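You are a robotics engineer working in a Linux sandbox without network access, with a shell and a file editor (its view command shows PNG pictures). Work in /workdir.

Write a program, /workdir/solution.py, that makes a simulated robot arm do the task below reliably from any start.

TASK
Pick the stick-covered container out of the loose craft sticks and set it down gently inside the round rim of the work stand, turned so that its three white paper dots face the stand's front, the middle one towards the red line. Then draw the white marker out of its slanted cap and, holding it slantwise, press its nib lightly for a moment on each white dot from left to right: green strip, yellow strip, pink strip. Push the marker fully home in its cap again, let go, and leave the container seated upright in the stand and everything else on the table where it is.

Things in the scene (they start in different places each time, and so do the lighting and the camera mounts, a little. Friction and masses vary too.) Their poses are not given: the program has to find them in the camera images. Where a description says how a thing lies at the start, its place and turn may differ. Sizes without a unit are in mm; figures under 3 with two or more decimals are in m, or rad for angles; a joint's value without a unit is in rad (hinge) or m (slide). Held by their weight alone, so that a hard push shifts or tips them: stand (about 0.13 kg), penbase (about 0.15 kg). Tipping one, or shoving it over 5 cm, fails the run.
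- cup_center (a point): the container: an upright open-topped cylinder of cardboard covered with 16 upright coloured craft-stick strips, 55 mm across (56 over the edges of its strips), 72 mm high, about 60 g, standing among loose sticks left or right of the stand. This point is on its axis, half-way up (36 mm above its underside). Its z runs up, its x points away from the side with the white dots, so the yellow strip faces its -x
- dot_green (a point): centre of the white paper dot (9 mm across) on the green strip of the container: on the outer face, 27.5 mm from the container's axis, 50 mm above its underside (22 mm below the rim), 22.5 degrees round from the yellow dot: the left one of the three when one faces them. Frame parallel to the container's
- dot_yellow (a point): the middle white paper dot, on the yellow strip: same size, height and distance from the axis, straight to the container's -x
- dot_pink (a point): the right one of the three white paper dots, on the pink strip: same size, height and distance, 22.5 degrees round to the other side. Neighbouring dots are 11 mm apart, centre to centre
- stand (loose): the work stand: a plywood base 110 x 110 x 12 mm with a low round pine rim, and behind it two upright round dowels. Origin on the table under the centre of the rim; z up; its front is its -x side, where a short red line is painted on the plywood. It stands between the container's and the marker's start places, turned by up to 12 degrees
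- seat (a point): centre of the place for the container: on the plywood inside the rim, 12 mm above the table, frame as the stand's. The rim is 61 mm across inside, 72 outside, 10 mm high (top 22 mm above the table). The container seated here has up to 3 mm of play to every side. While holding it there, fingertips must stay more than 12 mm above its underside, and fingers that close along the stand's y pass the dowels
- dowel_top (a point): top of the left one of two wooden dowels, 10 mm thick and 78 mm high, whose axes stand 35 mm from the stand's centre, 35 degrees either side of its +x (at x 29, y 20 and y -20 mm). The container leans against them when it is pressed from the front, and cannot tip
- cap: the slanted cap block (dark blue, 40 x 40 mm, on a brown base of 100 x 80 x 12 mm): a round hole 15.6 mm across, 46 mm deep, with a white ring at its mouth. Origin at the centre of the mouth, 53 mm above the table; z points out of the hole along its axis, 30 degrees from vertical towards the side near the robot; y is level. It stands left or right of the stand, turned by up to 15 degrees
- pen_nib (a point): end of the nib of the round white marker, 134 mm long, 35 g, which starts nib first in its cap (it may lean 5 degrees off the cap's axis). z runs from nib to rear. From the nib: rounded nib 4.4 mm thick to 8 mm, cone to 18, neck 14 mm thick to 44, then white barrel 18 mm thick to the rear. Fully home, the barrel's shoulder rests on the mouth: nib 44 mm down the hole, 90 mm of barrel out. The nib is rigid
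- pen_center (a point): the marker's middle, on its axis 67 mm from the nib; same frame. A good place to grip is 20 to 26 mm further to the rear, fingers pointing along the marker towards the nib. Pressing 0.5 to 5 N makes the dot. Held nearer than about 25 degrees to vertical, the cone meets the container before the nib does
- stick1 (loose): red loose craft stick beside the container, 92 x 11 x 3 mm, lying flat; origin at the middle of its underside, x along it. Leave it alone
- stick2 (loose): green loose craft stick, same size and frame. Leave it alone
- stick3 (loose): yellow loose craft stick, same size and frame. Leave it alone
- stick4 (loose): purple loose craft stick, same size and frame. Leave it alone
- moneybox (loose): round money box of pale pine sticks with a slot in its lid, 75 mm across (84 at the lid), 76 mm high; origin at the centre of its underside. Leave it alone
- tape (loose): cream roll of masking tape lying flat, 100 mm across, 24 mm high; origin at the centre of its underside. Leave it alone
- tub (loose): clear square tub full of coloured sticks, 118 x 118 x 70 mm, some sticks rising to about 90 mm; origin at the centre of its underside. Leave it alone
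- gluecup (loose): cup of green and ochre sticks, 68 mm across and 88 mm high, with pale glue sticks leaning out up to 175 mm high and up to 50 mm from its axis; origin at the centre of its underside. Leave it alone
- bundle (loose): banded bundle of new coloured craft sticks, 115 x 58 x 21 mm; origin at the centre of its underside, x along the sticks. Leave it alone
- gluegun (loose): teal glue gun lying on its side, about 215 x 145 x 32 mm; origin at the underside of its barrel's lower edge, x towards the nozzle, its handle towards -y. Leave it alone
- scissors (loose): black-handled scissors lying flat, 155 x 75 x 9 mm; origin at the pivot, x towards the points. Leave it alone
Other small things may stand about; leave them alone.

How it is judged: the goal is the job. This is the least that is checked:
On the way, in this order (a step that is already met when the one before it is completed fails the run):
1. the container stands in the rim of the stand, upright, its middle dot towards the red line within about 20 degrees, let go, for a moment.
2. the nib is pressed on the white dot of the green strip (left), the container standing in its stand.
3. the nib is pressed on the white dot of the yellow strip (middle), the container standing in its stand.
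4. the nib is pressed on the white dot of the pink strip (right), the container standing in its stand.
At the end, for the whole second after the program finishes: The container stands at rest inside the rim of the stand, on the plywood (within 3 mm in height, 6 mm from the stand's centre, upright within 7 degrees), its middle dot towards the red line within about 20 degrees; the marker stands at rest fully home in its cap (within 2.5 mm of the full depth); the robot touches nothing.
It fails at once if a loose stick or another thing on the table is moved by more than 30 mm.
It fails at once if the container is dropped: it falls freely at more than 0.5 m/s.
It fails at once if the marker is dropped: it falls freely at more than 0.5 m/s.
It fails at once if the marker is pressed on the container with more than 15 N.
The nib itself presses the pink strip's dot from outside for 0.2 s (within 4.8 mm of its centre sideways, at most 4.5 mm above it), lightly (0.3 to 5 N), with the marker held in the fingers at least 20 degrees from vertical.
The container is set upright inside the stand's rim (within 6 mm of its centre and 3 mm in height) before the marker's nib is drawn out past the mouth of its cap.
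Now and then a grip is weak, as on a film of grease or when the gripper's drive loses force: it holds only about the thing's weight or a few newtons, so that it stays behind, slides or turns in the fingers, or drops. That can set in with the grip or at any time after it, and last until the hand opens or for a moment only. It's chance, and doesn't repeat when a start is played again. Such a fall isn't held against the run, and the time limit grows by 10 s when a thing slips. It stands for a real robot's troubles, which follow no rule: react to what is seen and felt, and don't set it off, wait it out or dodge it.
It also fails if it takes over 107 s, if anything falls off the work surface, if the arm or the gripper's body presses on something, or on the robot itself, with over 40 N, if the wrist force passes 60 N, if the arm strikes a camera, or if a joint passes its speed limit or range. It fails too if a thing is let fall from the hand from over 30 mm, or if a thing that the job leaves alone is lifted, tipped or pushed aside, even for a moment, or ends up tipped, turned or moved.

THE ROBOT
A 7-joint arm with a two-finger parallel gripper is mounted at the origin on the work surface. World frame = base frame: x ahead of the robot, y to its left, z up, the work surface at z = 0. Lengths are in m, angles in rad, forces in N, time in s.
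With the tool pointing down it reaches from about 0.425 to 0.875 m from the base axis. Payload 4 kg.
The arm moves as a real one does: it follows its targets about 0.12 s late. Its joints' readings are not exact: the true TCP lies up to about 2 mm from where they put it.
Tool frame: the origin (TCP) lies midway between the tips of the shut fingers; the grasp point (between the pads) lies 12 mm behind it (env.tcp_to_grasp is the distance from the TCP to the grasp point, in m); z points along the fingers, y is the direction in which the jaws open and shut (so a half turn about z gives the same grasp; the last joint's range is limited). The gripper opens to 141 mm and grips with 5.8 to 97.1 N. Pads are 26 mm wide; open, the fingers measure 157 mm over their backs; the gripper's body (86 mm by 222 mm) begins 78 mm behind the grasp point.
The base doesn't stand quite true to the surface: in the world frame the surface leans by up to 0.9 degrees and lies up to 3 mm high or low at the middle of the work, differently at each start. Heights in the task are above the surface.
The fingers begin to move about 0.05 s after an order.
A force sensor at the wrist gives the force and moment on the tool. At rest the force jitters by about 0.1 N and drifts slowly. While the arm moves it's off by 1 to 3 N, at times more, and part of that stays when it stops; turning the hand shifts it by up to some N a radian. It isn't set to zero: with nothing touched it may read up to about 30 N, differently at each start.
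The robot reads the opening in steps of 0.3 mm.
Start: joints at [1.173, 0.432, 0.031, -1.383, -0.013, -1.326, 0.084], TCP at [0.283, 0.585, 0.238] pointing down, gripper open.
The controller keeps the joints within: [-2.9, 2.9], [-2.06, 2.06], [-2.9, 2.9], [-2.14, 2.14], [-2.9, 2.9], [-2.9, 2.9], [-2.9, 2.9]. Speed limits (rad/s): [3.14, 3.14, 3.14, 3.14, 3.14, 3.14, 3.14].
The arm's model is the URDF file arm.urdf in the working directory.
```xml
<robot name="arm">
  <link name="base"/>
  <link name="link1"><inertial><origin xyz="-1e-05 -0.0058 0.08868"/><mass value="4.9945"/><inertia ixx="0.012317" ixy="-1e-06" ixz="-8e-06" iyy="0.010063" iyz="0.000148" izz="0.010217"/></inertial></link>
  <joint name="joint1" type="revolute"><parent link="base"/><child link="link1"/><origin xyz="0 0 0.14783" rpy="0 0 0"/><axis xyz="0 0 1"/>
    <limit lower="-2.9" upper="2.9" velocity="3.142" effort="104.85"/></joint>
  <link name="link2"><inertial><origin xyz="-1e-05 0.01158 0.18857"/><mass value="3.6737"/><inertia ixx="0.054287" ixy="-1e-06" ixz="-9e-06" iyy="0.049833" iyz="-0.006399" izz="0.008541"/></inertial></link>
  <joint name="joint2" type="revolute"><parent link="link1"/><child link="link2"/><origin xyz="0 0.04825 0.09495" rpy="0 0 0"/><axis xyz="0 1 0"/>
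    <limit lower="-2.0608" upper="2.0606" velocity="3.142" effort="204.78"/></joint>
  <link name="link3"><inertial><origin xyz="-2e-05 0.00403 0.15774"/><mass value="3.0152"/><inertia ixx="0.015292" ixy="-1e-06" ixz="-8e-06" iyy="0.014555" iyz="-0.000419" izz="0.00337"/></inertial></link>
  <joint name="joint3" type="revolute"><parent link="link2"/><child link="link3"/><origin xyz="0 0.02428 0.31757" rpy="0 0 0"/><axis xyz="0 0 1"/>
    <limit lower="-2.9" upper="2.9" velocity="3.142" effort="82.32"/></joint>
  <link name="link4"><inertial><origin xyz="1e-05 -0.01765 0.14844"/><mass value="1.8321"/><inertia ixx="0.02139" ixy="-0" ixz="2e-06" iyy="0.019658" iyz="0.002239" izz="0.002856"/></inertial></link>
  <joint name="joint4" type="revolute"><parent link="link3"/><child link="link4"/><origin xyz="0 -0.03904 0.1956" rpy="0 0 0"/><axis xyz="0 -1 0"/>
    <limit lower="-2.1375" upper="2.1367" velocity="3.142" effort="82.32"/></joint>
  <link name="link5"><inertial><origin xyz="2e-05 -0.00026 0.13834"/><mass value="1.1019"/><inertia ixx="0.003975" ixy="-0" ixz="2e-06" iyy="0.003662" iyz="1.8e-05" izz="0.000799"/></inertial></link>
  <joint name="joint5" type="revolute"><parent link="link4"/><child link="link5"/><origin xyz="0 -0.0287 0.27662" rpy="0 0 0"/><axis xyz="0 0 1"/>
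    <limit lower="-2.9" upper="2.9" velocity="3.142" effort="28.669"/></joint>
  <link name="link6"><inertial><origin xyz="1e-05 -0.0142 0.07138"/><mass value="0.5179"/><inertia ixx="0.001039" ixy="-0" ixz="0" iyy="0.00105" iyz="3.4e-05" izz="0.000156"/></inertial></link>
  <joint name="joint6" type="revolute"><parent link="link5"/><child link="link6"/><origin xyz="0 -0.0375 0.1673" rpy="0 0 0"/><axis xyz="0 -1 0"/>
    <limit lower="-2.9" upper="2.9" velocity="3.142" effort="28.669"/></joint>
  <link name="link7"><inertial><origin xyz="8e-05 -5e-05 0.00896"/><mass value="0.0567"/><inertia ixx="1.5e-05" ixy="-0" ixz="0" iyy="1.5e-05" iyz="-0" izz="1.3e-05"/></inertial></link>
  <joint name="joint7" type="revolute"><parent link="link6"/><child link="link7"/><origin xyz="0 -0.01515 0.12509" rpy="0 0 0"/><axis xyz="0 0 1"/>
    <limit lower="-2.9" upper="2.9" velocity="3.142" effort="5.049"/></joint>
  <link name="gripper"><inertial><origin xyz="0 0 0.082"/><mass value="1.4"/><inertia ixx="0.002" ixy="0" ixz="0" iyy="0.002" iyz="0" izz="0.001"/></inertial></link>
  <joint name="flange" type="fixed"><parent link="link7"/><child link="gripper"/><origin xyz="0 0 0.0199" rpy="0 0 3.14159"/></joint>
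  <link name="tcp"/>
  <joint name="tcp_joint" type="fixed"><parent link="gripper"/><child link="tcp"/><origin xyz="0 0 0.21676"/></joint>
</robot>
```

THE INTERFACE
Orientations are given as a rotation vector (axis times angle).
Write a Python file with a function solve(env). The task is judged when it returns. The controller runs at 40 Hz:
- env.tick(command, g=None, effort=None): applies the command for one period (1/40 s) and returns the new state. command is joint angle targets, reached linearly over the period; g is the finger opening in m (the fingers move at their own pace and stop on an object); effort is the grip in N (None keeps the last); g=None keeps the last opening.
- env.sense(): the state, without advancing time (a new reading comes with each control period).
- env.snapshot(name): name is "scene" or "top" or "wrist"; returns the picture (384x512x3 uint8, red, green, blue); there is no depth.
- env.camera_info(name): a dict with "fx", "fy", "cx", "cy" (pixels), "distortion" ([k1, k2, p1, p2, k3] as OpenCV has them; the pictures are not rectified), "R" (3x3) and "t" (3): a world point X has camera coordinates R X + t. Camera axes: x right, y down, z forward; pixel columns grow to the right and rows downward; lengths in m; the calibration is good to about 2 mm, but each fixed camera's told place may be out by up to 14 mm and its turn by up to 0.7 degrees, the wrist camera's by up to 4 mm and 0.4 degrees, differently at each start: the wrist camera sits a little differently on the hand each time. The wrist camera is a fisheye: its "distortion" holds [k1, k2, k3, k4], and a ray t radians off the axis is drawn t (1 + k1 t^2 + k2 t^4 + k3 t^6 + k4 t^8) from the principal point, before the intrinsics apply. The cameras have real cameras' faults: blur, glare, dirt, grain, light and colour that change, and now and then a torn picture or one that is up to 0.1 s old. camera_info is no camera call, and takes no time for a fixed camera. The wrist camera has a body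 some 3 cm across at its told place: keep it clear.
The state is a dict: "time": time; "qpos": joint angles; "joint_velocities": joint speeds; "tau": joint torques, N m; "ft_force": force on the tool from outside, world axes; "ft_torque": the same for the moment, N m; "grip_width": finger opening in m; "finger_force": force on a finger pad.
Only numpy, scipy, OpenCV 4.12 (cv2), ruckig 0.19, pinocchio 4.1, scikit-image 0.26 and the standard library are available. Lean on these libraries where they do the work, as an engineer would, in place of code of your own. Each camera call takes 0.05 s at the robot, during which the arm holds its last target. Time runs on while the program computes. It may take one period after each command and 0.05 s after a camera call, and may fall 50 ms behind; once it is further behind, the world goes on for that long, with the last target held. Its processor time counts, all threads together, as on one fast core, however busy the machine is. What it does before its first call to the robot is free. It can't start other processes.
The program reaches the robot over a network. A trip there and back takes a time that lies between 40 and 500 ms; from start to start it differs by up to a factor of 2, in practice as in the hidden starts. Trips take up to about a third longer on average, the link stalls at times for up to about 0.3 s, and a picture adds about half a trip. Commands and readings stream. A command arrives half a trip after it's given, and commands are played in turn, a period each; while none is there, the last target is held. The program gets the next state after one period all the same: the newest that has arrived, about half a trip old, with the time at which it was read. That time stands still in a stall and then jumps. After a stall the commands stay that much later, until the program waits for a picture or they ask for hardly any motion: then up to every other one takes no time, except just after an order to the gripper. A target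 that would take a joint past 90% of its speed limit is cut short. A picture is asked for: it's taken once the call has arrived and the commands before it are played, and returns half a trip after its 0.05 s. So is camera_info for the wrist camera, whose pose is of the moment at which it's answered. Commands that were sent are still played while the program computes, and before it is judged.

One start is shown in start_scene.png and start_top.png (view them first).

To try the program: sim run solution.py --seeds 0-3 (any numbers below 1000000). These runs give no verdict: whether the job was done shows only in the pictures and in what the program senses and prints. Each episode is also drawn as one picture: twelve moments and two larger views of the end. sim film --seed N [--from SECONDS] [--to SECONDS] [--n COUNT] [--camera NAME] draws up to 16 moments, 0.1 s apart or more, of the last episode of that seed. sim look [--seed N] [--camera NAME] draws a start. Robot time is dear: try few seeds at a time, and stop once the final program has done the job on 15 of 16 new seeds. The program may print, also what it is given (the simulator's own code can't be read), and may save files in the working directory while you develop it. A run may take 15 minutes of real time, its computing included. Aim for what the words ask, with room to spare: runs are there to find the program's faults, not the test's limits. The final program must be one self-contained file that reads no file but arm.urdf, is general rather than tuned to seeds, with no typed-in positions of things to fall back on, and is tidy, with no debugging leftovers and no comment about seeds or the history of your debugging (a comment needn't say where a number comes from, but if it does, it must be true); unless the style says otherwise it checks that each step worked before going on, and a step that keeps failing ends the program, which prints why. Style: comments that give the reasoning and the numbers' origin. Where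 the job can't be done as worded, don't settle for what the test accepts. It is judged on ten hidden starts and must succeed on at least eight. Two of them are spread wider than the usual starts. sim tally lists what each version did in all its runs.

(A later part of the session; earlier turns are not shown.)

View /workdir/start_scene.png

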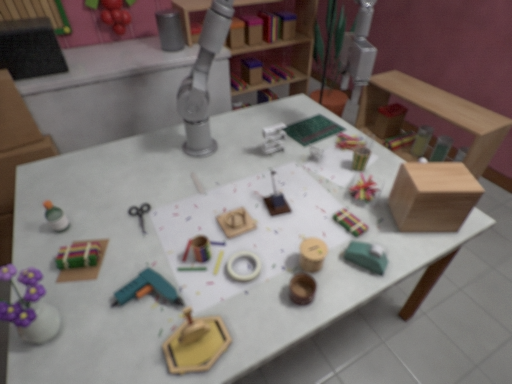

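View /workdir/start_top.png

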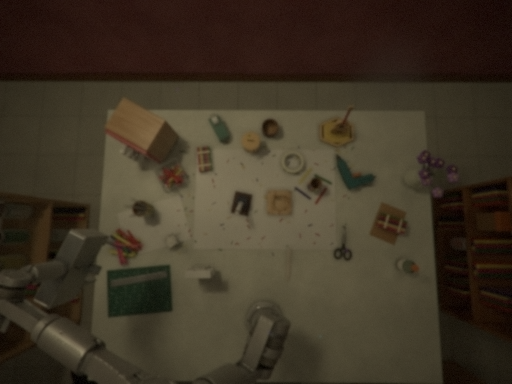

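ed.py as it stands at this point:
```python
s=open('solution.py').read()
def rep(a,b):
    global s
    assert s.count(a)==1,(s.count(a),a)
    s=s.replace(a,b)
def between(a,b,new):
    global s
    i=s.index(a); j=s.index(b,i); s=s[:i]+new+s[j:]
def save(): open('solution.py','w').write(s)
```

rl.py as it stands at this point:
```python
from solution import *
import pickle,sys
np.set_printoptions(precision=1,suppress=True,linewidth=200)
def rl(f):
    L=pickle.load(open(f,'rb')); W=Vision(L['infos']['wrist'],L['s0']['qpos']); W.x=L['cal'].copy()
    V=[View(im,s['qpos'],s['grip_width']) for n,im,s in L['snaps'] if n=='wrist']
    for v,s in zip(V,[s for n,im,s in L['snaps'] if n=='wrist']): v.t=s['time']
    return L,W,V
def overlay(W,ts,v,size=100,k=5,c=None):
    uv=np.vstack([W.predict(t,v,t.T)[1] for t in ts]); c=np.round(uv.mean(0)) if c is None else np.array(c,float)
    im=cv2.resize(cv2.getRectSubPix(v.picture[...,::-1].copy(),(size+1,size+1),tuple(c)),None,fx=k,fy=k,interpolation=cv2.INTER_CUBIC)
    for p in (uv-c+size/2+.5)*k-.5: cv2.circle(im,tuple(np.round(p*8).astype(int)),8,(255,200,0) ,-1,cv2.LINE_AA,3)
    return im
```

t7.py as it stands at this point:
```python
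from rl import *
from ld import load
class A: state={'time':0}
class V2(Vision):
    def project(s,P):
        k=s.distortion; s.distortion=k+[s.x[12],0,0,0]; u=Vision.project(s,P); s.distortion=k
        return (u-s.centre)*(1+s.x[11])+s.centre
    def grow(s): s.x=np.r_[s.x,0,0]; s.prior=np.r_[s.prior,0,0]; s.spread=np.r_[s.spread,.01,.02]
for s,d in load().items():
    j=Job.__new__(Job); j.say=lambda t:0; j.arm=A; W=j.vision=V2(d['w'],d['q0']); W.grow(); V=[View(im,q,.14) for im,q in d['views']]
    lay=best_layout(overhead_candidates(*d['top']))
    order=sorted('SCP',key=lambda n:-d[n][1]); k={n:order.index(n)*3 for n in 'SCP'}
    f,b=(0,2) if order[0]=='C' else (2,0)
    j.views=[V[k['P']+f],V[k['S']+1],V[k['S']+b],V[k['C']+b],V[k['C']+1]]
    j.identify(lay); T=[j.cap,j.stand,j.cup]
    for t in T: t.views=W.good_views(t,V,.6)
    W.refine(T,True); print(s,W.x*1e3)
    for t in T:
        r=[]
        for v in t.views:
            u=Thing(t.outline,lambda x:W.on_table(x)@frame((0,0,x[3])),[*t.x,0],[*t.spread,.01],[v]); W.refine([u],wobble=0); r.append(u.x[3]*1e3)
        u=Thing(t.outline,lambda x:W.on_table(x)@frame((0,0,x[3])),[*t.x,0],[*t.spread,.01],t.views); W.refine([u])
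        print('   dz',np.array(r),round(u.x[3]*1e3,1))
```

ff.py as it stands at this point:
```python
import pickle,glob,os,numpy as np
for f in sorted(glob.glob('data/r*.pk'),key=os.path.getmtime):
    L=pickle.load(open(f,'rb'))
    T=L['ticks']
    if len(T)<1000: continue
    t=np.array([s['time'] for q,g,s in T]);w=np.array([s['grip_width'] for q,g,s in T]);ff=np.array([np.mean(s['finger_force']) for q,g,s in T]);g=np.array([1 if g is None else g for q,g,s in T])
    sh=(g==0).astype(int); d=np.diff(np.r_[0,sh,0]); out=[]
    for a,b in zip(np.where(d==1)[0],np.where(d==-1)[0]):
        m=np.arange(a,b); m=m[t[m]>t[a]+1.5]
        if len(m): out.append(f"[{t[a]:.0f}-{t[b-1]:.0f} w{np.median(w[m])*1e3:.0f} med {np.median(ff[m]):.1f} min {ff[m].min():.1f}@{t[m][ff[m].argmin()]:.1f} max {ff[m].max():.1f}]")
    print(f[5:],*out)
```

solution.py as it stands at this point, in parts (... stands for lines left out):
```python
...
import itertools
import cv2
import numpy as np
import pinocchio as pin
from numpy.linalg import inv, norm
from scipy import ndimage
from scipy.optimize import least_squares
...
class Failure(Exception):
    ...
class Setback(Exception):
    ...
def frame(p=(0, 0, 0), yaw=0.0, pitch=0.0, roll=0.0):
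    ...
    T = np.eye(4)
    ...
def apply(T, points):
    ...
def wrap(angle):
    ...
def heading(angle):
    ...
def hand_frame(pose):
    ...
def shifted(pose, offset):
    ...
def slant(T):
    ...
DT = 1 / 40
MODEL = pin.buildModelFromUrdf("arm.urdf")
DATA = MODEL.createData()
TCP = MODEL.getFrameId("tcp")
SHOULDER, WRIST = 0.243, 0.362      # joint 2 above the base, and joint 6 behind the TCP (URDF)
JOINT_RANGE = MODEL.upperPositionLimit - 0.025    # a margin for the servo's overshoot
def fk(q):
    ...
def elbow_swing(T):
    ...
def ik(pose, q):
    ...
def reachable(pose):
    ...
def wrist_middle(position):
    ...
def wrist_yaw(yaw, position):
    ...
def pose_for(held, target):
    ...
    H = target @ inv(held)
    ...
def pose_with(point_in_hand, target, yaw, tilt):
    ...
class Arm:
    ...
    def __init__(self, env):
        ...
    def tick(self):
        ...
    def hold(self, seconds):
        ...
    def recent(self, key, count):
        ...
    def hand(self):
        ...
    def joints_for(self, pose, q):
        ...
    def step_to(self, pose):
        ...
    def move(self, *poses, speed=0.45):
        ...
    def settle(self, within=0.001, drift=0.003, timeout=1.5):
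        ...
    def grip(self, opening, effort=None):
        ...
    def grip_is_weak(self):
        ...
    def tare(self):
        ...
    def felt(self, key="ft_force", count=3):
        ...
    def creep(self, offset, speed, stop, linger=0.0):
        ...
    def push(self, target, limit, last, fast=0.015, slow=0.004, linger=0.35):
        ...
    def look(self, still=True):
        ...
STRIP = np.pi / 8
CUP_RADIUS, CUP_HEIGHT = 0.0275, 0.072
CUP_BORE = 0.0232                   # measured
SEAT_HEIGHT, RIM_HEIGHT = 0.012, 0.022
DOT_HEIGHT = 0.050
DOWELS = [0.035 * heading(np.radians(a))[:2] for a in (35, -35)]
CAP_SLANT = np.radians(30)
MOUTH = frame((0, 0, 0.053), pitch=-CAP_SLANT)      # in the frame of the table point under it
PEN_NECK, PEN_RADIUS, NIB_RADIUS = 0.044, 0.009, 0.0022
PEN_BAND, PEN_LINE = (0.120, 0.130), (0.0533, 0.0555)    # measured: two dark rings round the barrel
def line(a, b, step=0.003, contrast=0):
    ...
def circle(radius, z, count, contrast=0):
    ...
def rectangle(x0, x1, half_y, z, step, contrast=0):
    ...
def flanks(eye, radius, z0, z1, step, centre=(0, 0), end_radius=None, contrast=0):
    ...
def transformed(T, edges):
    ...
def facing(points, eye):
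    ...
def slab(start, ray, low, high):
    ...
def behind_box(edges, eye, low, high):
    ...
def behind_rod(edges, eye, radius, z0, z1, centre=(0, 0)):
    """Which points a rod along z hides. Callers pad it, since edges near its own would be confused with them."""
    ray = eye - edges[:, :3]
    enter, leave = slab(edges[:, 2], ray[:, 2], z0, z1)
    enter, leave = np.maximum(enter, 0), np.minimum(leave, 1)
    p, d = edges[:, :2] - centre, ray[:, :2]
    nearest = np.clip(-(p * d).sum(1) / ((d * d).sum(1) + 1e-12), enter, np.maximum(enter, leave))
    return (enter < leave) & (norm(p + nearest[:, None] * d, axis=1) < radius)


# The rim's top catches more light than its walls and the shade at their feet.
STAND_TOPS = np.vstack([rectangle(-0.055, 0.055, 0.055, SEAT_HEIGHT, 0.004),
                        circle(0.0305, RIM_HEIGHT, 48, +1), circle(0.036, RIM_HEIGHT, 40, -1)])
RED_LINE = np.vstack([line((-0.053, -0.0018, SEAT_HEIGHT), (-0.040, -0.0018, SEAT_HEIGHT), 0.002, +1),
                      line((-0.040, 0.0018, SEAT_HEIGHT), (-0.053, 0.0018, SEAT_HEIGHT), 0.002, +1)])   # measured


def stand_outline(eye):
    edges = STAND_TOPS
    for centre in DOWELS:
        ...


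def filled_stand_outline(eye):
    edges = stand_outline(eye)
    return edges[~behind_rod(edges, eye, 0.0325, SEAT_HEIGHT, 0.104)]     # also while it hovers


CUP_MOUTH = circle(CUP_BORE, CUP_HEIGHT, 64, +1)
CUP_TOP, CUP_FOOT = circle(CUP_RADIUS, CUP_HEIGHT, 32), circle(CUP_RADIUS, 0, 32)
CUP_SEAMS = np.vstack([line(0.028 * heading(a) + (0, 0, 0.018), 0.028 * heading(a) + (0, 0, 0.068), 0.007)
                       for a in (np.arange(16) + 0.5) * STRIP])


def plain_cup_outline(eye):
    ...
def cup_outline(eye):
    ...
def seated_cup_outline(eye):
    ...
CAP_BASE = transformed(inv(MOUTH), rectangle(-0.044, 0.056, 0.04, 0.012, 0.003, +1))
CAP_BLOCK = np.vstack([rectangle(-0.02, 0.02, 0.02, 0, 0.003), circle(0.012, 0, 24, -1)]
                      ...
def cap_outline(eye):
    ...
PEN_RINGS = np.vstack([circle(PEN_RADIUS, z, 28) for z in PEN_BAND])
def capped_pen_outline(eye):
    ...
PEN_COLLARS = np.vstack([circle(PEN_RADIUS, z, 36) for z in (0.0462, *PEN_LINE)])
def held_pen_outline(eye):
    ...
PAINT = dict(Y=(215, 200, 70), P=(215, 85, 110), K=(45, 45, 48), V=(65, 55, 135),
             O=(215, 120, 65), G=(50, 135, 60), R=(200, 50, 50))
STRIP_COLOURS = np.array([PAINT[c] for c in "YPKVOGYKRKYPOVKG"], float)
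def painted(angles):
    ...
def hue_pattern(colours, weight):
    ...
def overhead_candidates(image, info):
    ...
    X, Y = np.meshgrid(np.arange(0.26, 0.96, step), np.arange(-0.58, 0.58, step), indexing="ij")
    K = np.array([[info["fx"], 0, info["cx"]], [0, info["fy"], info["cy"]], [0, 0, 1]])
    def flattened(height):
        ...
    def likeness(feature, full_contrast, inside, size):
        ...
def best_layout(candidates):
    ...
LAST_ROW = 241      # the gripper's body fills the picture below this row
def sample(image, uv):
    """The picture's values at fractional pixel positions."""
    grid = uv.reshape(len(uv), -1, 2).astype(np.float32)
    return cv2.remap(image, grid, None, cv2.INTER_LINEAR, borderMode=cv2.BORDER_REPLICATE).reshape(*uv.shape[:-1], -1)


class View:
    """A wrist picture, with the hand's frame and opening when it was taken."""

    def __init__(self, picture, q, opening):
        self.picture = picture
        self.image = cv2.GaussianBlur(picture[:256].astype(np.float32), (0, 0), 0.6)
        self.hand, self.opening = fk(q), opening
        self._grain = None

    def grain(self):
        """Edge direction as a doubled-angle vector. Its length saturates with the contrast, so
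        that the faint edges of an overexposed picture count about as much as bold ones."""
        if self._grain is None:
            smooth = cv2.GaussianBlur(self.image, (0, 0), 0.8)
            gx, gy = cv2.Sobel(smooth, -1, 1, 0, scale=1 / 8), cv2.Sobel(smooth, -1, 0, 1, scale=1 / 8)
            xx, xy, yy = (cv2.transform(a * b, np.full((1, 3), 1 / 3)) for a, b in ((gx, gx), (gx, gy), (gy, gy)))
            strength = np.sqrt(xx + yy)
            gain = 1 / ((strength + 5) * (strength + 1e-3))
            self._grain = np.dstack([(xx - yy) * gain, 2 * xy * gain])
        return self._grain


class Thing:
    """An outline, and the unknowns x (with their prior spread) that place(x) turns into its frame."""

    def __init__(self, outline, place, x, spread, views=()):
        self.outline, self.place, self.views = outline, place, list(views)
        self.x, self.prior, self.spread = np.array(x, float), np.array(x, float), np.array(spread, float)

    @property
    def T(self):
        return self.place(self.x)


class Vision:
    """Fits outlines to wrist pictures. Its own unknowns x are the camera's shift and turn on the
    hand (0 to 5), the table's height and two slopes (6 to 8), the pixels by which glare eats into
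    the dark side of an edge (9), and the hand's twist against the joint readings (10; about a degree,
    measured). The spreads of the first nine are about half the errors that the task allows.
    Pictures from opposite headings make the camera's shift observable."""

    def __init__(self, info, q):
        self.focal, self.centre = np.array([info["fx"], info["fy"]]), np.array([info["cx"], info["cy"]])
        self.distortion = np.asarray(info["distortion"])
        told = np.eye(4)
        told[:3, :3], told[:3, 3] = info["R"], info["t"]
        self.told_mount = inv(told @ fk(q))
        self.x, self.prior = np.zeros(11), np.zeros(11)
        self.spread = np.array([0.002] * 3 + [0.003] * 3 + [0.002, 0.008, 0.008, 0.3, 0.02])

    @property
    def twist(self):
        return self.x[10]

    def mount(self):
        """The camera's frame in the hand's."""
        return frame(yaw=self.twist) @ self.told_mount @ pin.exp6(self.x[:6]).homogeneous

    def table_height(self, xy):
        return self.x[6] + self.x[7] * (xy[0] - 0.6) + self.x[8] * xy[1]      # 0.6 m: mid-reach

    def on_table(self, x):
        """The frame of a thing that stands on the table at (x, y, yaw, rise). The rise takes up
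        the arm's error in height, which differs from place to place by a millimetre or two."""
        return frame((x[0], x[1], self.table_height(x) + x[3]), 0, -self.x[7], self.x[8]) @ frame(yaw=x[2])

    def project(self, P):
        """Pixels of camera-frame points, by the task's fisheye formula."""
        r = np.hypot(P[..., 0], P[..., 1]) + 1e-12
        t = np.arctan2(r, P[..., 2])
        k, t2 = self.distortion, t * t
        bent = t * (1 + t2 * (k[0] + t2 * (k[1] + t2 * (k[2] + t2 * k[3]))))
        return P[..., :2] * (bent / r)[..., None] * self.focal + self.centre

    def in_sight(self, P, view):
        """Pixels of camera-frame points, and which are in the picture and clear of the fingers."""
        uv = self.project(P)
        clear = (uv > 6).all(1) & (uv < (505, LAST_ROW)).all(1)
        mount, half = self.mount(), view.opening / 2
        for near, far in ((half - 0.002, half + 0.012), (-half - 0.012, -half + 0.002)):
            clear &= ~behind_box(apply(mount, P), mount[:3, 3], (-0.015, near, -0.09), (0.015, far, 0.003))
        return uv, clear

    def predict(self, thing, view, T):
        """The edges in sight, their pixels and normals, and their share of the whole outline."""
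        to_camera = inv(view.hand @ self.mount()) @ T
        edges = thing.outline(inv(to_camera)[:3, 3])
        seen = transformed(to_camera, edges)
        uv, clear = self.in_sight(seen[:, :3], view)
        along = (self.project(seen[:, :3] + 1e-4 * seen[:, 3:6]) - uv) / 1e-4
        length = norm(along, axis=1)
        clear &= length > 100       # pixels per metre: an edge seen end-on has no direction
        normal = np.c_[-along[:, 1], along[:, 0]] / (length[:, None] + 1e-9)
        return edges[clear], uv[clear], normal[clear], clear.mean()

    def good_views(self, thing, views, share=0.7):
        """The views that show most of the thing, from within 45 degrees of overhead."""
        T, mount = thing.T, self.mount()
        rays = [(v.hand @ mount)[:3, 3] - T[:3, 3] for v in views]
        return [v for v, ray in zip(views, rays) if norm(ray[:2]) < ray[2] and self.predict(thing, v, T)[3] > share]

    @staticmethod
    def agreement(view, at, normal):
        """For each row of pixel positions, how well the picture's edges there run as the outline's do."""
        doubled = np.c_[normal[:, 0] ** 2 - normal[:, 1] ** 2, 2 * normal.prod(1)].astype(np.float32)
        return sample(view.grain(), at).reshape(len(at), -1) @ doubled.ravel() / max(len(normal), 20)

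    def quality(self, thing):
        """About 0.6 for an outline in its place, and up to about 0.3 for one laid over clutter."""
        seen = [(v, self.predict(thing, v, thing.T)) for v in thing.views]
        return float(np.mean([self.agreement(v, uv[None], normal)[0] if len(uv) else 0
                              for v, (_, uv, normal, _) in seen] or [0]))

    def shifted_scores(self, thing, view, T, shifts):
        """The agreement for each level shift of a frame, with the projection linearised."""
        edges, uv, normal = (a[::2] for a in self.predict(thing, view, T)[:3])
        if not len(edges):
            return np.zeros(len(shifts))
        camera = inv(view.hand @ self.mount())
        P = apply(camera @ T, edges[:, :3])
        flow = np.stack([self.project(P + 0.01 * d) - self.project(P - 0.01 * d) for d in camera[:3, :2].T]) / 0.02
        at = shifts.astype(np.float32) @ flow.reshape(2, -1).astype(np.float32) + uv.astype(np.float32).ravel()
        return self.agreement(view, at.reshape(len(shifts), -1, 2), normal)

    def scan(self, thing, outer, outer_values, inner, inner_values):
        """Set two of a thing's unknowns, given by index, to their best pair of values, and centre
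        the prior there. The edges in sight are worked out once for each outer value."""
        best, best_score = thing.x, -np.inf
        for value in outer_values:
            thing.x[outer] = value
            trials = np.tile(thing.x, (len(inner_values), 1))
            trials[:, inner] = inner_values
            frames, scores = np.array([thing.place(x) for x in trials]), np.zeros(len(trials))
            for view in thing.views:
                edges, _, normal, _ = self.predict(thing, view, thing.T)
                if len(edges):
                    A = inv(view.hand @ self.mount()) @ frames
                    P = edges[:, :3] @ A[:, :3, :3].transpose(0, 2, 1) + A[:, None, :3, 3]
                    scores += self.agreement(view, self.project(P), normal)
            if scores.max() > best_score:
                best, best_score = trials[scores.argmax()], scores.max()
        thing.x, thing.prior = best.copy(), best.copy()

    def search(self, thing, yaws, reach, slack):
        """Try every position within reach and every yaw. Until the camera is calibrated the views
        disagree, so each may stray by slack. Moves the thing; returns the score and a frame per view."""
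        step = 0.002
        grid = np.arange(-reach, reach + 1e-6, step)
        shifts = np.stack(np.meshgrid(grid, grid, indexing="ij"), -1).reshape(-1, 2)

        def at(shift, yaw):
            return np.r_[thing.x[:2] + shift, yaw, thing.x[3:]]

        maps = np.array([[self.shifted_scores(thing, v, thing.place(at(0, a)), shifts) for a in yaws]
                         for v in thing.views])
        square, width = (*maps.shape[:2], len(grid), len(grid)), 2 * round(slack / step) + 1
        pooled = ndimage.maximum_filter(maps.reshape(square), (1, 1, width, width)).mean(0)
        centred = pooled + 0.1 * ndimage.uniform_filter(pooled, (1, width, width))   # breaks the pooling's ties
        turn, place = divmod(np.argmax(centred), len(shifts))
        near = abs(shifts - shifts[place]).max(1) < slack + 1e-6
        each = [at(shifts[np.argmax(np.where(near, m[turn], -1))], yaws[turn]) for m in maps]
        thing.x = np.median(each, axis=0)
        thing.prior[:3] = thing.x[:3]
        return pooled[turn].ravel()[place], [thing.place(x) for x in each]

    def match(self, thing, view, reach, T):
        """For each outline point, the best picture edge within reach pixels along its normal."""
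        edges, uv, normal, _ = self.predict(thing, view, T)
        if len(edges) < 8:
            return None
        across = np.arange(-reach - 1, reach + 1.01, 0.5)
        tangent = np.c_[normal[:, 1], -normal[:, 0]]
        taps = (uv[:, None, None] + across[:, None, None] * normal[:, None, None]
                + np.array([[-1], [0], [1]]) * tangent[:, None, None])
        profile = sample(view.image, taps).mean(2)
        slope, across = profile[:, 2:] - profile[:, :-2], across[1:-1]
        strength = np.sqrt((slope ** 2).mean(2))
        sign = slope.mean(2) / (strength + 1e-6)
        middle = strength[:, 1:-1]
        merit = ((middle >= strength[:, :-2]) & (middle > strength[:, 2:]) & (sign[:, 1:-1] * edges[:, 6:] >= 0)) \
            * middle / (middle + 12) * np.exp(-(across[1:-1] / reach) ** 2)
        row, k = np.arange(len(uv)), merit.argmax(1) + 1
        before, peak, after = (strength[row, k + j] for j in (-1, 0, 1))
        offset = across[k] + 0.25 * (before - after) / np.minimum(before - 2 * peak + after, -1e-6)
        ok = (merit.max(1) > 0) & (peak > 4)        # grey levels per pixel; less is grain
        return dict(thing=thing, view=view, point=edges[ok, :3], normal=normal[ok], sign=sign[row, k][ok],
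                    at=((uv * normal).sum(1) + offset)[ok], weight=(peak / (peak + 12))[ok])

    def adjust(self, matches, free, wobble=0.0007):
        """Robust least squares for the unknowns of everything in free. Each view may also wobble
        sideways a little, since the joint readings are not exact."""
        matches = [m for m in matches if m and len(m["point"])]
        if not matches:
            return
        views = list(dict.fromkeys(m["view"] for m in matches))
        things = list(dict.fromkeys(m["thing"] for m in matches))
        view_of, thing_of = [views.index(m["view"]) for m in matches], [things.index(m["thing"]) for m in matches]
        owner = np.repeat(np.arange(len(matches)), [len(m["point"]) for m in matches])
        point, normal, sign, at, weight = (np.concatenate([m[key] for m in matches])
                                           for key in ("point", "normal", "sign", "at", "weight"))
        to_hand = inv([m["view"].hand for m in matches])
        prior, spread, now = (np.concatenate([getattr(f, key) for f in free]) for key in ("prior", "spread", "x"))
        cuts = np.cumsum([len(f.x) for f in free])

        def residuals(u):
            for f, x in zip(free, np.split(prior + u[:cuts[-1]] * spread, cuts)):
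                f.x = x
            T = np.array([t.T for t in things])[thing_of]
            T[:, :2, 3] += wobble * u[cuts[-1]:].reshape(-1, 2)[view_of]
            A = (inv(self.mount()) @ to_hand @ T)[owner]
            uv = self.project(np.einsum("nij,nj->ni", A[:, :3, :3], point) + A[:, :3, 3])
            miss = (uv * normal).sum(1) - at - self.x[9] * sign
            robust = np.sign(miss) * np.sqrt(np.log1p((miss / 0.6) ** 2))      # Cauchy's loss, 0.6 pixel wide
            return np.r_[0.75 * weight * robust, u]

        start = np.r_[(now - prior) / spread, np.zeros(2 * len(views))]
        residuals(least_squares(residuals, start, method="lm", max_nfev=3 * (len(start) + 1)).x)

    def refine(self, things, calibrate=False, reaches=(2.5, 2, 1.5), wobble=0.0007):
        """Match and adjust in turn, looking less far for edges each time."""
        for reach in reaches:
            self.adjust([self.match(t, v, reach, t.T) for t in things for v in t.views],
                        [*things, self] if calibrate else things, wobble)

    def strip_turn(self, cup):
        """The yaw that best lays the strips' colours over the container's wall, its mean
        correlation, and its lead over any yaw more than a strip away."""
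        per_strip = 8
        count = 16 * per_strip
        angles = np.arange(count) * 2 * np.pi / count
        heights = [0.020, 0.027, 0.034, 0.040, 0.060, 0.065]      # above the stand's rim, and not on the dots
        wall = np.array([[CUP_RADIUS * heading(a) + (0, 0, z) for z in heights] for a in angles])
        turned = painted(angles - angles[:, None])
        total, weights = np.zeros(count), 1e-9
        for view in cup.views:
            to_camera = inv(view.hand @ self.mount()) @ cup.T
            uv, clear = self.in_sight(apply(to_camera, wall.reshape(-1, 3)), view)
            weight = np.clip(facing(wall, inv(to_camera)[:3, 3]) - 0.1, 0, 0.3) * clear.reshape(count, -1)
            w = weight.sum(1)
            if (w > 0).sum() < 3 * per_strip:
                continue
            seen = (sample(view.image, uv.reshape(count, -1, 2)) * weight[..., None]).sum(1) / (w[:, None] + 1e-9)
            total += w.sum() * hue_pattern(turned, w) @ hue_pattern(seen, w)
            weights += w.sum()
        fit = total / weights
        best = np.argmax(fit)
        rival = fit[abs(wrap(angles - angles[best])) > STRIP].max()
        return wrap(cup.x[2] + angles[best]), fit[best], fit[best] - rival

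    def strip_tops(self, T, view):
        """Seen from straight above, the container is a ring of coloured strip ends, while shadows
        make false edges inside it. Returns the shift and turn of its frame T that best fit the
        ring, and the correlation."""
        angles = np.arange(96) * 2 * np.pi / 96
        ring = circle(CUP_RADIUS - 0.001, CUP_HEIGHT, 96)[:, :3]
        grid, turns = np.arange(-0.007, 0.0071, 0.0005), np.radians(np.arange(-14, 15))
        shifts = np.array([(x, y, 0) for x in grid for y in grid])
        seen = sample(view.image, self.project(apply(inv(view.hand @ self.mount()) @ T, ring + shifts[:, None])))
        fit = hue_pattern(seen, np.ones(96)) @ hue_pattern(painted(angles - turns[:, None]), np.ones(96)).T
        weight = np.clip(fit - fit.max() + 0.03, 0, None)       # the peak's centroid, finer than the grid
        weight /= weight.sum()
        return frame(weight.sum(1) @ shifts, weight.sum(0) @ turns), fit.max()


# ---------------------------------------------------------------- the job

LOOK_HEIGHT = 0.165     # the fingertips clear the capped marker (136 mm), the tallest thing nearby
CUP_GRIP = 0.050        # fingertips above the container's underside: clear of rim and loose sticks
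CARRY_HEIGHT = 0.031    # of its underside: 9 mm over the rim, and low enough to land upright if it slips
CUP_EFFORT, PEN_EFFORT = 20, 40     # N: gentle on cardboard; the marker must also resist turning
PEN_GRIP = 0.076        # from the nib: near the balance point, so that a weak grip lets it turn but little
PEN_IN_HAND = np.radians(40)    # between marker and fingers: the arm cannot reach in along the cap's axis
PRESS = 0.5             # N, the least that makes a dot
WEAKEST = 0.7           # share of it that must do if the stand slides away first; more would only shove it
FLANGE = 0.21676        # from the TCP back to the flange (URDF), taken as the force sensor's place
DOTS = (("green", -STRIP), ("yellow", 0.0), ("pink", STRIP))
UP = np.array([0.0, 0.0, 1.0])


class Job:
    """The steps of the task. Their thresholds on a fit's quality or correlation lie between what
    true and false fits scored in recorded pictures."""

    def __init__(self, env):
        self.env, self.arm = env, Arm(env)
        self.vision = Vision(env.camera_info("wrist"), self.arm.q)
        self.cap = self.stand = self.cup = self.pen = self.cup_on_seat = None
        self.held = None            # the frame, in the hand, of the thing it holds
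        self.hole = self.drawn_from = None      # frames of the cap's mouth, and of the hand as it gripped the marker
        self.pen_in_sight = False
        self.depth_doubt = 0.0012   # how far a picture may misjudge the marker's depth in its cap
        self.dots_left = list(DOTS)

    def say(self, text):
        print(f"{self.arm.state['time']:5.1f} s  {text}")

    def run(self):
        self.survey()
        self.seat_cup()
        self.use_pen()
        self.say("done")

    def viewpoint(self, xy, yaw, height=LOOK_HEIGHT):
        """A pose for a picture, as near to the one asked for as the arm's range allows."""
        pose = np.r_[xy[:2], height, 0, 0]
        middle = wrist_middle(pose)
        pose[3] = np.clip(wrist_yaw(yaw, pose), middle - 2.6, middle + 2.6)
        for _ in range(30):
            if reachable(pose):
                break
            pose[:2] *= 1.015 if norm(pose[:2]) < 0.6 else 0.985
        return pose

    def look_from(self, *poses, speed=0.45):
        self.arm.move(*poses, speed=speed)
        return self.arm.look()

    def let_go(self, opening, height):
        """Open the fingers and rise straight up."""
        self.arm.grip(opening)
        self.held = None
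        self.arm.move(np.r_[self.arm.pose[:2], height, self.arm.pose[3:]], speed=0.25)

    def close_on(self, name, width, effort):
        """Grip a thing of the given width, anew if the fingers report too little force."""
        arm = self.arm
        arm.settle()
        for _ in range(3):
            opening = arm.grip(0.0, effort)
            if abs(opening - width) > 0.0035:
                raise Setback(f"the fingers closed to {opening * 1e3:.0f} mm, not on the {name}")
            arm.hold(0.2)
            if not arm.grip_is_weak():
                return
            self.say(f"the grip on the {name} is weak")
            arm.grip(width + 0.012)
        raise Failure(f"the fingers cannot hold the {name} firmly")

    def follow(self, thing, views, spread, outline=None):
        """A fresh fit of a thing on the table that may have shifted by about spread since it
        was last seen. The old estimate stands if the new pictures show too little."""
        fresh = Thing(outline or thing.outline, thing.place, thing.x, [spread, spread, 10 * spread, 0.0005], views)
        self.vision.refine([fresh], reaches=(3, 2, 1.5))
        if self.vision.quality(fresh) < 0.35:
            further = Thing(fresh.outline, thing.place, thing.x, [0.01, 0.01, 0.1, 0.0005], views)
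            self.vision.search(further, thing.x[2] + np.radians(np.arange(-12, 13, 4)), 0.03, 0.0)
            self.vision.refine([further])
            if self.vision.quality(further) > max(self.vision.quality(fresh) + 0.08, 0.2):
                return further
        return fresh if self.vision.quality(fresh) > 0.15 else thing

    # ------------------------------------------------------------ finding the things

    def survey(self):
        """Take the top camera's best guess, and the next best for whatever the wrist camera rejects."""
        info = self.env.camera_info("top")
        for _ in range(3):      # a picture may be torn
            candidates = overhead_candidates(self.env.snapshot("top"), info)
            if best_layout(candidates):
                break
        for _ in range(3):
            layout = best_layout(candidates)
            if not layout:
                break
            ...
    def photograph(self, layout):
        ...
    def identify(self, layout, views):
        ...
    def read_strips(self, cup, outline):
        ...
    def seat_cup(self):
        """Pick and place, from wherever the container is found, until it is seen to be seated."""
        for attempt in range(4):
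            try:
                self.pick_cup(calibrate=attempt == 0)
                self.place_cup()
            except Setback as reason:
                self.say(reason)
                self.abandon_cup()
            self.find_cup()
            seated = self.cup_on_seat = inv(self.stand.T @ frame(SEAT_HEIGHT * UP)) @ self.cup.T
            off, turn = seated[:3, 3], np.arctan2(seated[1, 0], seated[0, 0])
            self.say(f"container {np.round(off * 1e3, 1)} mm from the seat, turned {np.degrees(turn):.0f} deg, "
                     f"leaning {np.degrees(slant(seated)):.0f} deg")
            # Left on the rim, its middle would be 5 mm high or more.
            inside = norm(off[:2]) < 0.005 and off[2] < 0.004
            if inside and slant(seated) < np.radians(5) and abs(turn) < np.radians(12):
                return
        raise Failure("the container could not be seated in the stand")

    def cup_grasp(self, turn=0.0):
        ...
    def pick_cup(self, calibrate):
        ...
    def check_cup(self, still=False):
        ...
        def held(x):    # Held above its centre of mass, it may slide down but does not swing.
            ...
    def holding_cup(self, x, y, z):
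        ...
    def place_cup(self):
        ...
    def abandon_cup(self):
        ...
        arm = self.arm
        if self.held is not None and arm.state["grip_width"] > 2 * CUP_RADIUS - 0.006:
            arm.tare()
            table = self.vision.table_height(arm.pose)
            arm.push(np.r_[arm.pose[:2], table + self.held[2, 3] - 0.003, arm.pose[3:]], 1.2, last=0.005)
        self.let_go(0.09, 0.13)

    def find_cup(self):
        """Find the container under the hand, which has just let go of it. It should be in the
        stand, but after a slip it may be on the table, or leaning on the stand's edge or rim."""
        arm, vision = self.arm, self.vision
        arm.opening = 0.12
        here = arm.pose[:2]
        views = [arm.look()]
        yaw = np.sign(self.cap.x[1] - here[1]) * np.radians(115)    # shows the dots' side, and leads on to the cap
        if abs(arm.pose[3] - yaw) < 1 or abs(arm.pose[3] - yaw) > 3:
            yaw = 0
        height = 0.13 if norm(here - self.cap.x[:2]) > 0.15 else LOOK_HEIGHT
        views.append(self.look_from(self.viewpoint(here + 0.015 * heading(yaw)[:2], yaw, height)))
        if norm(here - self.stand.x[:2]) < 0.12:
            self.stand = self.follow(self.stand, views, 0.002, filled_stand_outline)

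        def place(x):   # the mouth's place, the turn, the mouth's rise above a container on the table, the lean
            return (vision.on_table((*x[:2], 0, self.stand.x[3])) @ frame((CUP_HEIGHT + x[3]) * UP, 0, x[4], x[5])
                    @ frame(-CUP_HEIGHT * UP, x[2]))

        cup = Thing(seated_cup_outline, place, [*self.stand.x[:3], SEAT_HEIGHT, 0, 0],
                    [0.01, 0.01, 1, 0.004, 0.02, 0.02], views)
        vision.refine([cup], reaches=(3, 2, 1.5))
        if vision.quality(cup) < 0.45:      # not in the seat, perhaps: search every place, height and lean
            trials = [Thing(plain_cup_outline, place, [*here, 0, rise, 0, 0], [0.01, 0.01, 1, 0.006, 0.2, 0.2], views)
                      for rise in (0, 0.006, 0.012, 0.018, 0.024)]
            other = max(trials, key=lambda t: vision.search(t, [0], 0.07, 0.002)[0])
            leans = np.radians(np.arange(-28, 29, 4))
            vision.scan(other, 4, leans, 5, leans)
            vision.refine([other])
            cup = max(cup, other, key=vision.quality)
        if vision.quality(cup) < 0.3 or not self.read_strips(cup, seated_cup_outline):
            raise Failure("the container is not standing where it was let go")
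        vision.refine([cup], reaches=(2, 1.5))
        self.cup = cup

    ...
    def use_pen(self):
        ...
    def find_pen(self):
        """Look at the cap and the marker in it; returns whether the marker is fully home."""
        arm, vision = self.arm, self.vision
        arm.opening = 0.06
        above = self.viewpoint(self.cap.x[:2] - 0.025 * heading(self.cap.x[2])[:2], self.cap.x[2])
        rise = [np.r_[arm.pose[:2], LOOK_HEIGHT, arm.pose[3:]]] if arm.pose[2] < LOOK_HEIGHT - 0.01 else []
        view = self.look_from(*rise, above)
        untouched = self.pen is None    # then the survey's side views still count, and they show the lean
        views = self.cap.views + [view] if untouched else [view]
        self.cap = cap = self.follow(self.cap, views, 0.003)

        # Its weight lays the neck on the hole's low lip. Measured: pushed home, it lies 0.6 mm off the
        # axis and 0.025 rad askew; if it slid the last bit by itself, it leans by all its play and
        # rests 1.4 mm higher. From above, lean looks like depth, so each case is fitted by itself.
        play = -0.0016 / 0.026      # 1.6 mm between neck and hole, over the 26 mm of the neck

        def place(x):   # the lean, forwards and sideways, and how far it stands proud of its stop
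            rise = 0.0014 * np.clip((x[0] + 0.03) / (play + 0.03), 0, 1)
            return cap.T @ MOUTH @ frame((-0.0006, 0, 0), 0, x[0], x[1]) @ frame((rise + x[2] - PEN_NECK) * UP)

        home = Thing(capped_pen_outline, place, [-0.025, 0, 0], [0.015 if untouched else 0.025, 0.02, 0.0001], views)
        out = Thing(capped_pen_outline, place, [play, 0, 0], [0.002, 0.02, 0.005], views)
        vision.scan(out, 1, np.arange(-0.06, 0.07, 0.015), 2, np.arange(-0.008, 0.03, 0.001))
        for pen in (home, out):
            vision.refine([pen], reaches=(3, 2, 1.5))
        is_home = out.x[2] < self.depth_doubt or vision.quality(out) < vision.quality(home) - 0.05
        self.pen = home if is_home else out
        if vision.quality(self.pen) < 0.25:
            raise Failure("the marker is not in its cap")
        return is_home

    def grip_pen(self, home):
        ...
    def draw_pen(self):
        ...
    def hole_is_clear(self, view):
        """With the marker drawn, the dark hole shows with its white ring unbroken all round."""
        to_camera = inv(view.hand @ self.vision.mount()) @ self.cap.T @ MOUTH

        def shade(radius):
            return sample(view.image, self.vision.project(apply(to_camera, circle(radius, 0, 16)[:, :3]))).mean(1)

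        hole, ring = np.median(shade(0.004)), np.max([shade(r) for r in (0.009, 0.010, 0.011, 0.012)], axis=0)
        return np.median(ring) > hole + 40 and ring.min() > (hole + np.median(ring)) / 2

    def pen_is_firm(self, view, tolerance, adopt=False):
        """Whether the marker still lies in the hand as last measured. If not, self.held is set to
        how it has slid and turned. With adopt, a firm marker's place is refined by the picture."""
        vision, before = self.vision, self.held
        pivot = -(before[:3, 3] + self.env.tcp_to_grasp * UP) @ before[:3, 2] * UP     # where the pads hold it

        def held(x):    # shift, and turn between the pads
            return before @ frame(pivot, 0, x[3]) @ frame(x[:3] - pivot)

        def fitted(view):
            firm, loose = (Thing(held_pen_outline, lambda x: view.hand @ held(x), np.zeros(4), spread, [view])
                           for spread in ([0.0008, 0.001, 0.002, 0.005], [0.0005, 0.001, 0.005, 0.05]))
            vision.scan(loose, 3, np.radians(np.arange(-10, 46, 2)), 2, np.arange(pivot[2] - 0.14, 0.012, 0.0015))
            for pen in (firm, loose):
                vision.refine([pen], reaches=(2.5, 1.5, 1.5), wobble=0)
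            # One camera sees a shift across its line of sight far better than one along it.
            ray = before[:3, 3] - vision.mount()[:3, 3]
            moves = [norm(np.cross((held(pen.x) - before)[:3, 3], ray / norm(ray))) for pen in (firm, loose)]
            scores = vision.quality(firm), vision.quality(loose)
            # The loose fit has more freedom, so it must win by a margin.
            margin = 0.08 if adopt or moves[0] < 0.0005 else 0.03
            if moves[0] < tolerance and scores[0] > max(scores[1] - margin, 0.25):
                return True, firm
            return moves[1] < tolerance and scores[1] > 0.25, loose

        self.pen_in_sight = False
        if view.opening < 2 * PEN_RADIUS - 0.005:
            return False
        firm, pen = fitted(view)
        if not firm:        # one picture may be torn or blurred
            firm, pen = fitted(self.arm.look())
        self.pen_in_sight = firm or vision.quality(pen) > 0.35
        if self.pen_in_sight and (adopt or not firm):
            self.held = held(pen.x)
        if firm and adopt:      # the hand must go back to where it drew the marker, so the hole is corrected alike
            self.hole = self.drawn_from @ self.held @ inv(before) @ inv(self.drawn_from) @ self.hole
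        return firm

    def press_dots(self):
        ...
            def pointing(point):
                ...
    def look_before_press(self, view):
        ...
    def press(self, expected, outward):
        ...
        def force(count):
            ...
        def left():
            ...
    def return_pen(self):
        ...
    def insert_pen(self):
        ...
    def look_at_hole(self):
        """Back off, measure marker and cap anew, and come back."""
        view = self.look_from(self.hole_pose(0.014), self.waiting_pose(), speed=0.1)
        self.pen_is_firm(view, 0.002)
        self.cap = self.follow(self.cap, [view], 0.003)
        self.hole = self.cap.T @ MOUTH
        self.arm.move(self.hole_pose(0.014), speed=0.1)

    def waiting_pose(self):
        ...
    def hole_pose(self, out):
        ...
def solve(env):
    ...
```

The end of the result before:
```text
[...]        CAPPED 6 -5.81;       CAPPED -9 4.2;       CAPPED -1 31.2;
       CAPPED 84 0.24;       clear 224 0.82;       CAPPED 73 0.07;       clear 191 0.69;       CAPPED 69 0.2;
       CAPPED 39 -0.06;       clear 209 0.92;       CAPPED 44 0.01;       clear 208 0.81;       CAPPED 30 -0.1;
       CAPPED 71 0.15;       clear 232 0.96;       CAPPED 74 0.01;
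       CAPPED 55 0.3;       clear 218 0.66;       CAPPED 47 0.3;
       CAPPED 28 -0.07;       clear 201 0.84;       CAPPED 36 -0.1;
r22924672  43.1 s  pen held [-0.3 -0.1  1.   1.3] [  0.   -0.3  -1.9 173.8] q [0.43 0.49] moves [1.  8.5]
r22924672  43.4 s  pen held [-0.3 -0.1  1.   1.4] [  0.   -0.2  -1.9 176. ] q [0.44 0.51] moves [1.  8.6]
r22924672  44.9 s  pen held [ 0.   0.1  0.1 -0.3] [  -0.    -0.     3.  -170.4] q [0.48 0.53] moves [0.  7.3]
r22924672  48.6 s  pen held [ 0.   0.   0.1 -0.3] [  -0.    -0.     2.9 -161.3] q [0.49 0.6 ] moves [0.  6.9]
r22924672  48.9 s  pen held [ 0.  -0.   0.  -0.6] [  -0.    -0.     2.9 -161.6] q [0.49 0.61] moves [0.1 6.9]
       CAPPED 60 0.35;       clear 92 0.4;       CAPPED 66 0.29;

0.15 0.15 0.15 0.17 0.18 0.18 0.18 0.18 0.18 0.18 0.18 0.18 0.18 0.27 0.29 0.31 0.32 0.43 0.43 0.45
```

```bash
cd /workdir && cp master.py solution.py && cat > e7.py <<'E'
from ed import *
between("    def follow(self, thing","    # ------------------------------------------------------------ finding",'''    def follow(self, thing, views, spread, outline=None):
        """A fresh fit of a thing on the table that may have shifted by about spread since it
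        was last seen. The old estimate stands if the new pictures show too little."""
        fresh = Thing(outline or thing.outline, thing.place, thing.x, [spread, spread, 10 * spread, 0.0005], views)
        self.vision.refine([fresh], reaches=(3, 2, 1.5))
        return fresh if self.vision.quality(fresh) > 0.15 else thing

    def look_around(self, thing, views, outline):
        """Move the estimate of a thing that may have been shoved, if it fits far better somewhere
        within 3 cm. Glare alone can make the fit poor, so a poor fit is not evidence enough."""
        vision = self.vision
        here, there = (Thing(outline, thing.place, thing.x, [s, s, 10 * s, 0.0005], views) for s in (0.002, 0.01))
        vision.refine([here], reaches=(3, 2, 1.5))
        if vision.quality(here) < 0.35:
            vision.search(there, thing.x[2] + np.radians(np.arange(-12, 13, 4)), 0.03, 0.0)
            vision.refine([there])
            self.say(f"around {vision.quality(here):.2f} {vision.quality(there):.2f} {((there.x - thing.x) * 1e3).round(1)}")  #DBG
            if vision.quality(there) > max(vision.quality(here) + 0.12, 0.25):
                thing.x = there.x

''')
rep('''        if norm(here - self.stand.x[:2]) < 0.12:
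''','''        if norm(here - self.stand.x[:2]) < 0.12:
            if upset:
                self.look_around(self.stand, views, stand_base_outline)
''')
rep("def find_cup(self):","def find_cup(self, upset):")
rep('''                self.abandon_cup()
            self.find_cup()
''','''                self.abandon_cup()
                upset = True
            self.find_cup(upset)
''')
rep('''        for attempt in range(4):
''','''        upset = False
        for attempt in range(4):
''')
rep('''        self.cap = cap = self.follow(self.cap, views, 0.003)
''','''        if not untouched:
            self.look_around(self.cap, views, cap_outline)
        self.cap = cap = self.follow(self.cap, views, 0.003)
''')
rep('''        self.cap = self.follow(self.cap, [view], 0.003)
''','''        self.look_around(self.cap, [view], cap_outline)
        self.cap = self.follow(self.cap, [view], 0.003)
''')
between("# The rim's top catches","RED_LINE =",'''STAND_BASE = rectangle(-0.055, 0.055, 0.055, SEAT_HEIGHT, 0.004)
# The rim's top catches more light than its walls and the shade at their feet.
STAND_TOPS = np.vstack([STAND_BASE, circle(0.0305, RIM_HEIGHT, 48, +1), circle(0.036, RIM_HEIGHT, 40, -1)])
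''')
rep('''CUP_MOUTH = circle(''','''def stand_base_outline(eye):
    """Without rim and dowels, which a wide search would lay on the container's bolder edges."""
    return STAND_BASE[~behind_rod(STAND_BASE, eye, 0.0325, SEAT_HEIGHT, 0.104)]


CUP_MOUTH = circle(''')
between("        hole, ring = np.median(shade","    def pen_is_firm",'''        # Haze on the lens is uneven, so each bit of the ring is compared with the hole beside it.
        contrast = (np.max([shade(r) for r in (0.009, 0.010, 0.011, 0.012)], axis=0)
                    - np.min([shade(r) for r in (0.003, 0.005)], axis=0))
        self.say(f"hole {np.median(contrast):.0f} {contrast.min():.0f}")  #DBG
        return np.median(contrast) > 75 and contrast.min() > 0.35 * np.median(contrast)

''')
between("            # The loose fit has more freedom","                return True, firm",'''            # Turned and slid together, the outline looks much the same, and haze can tip the balance.
            # So the loose fit must win clearly; after true slips it won by about 0.2 (measured).
            if moves[0] < tolerance and scores[0] > max(scores[1] - 0.1, 0.25):
''')
save()
E
python3 e7.py; cp solution.py master.py; cat > t7.py <<'E'
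from rl import *
import glob,os,re
for f in sorted(glob.glob('data/r*.pk'),key=os.path.getmtime)[-32:]:
    L=pickle.load(open(f,'rb'))
    if len(L['cal'])!=11: continue
    ls=L['out'].splitlines(); s=[l for l in ls if 'seated q' in l]
    if not s: continue
    L,W,V=rl(f); t=float(s[0].split()[0]); vs=[v for v in V if v.t<t+.1][-2:]
    m=re.search(r'stand at \[(.*?)\] turned (\S+)',L['out']); x=np.r_[np.array(m[1].split(),float),np.radians(float(m[2])),0]
    j=Job.__new__(Job); j.vision=W; j.say=lambda s:print(s,end=' '); print(f[5:14],end=' ')
    for d in ((0,0,0,0),(.012,-.008,.06,0)):
        st=Thing(stand_outline,W.on_table,x+d,[1]*4); j.look_around(st,vs,stand_base_outline); print('->',(st.x-x)[:3]*1e3,end=' | ')
    print()
E
python3 t7.py
```

```text
r19361048 -> [0. 0. 0.] | around 0.28 0.57 [-10.8   7.4 -59.5  -0.1] -> [ 1.2 -0.6  0.5] | 
r19363122 -> [0. 0. 0.] | around 0.18 0.56 [ -9.5   7.8 -66.8  -0.1] -> [ 2.5 -0.2 -6.8] | 
r19371918 around 0.11 0.21 [ -4.2 -32.4  10.   -0.1] -> [0. 0. 0.] | around -0.01 0.21 [-16.2 -24.3 -49.7  -0.1] -> [12. -8. 60.] | 
r19462194 -> [0. 0. 0.] | -> [12. -8. 60.] | 
r19756820 -> [0. 0. 0.] | around 0.27 0.52 [-10.6   8.5 -67.   -0. ] -> [ 1.4  0.5 -7. ] | 
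r19769771 -> [0. 0. 0.] | around 0.22 0.56 [-10.2   7.2 -61.   -0. ] -> [ 1.8 -0.8 -1. ] | 
r19781123 -> [0. 0. 0.] | around 0.23 0.53 [-11.3   6.6 -63.2  -0.1] -> [ 0.7 -1.4 -3.2] | 
r19822847 -> [0. 0. 0.] | around 0.19 0.49 [-11.7   7.2 -71.8   0.2] -> [  0.3  -0.8 -11.8] | 
r19906153 -> [0. 0. 0.] | around 0.24 0.57 [-11.4   7.7 -53.8  -0.2] -> [ 0.6 -0.3  6.2] | 
r19909223 -> [0. 0. 0.] | around 0.28 0.57 [-12.1   7.  -46.7  -0.1] -> [-0.1 -1.  13.3] | 
r20212451 -> [0. 0. 0.] | around 0.26 0.54 [-11.    6.4 -61.4  -0.1] -> [ 1.  -1.6 -1.4] | 
r20213908 -> [0. 0. 0.] | around 0.23 0.57 [ -9.    6.4 -49.6  -0.1] -> [ 3.  -1.6 10.4] | 
r20219329 -> [0. 0. 0.] | around 0.22 0.49 [-11.1   6.  -72.1   0. ] -> [  0.9  -2.  -12.1] | 
r20239481 -> [0. 0. 0.] | around 0.13 0.62 [ -3.5  12.  -49.5  -0.1] -> [ 8.5  4.  10.5] | 
r20393744 -> [0. 0. 0.] | around 0.31 0.53 [-10.9   6.8 -67.4   0. ] -> [ 1.1 -1.2 -7.4] | 
r20394992 -> [0. 0. 0.] | around 0.27 0.56 [ -9.1   7.5 -67.   -0.1] -> [ 2.9 -0.5 -7. ] | 
r20821402 -> [0. 0. 0.] | around 0.18 0.55 [ -9.5   6.  -63.7  -0. ] -> [ 2.5 -2.  -3.7] | 
r20825794 -> [0. 0. 0.] | around 0.20 0.48 [-11.9   5.8 -62.1   0.1] -> [ 0.1 -2.2 -2.1] | 
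r20860914 -> [0. 0. 0.] | around 0.27 0.53 [ -9.1   8.  -60.5   0.2] -> [ 2.9  0.  -0.5] | 
r20867523 -> [0. 0. 0.] | around 0.09 0.58 [ -9.    6.9 -60.9  -0. ] -> [ 3.  -1.1 -0.9] | 
r20980939 -> [0. 0. 0.] | around 0.27 0.55 [-11.4   7.3 -61.7   0. ] -> [ 0.6 -0.7 -1.7] | 
r20983574 -> [0. 0. 0.] | around 0.14 0.57 [-10.7   6.8 -61.8   0.1] -> [ 1.3 -1.2 -1.8] | 
r21484713 -> [0. 0. 0.] | around 0.29 0.49 [-10.3   7.4 -76.9  -0.1] -> [  1.7  -0.6 -16.9] | 
r21505145 -> [0. 0. 0.] | around 0.22 0.57 [ -9.    7.4 -62.9  -0.1] -> [ 3.  -0.6 -2.9] | 
r21898110 -> [0. 0. 0.] | around 0.24 0.57 [-10.5   6.5 -65.8  -0.1] -> [ 1.5 -1.5 -5.8] | 
r21903244 -> [0. 0. 0.] | around 0.07 0.57 [-10.2   7.4 -61.9  -0.2] -> [ 1.8 -0.6 -1.9] | 
r22243202 -> [0. 0. 0.] | around 0.25 0.59 [-10.3   6.6 -75.5  -0.1] -> [  1.7  -1.4 -15.5] | 
r22265447 -> [0. 0. 0.] | -> [12. -8. 60.] | 
r22522945 -> [0. 0. 0.] | around 0.13 0.56 [-10.4   7.5 -61.8  -0.2] -> [ 1.6 -0.5 -1.8] | 
r22924672 -> [0. 0. 0.] | around 0.19 0.48 [ -8.9   8.4 -87.3   0. ] -> [  3.1   0.4 -27.3] | 
r22930169 around 0.31 0.32 [ -2.2  -1.3 -12.6  -0. ] -> [0. 0. 0.] | around 0.04 0.32 [-14.2   6.7 -73.    0. ] -> [ -2.2  -1.3 -13. ] |
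```

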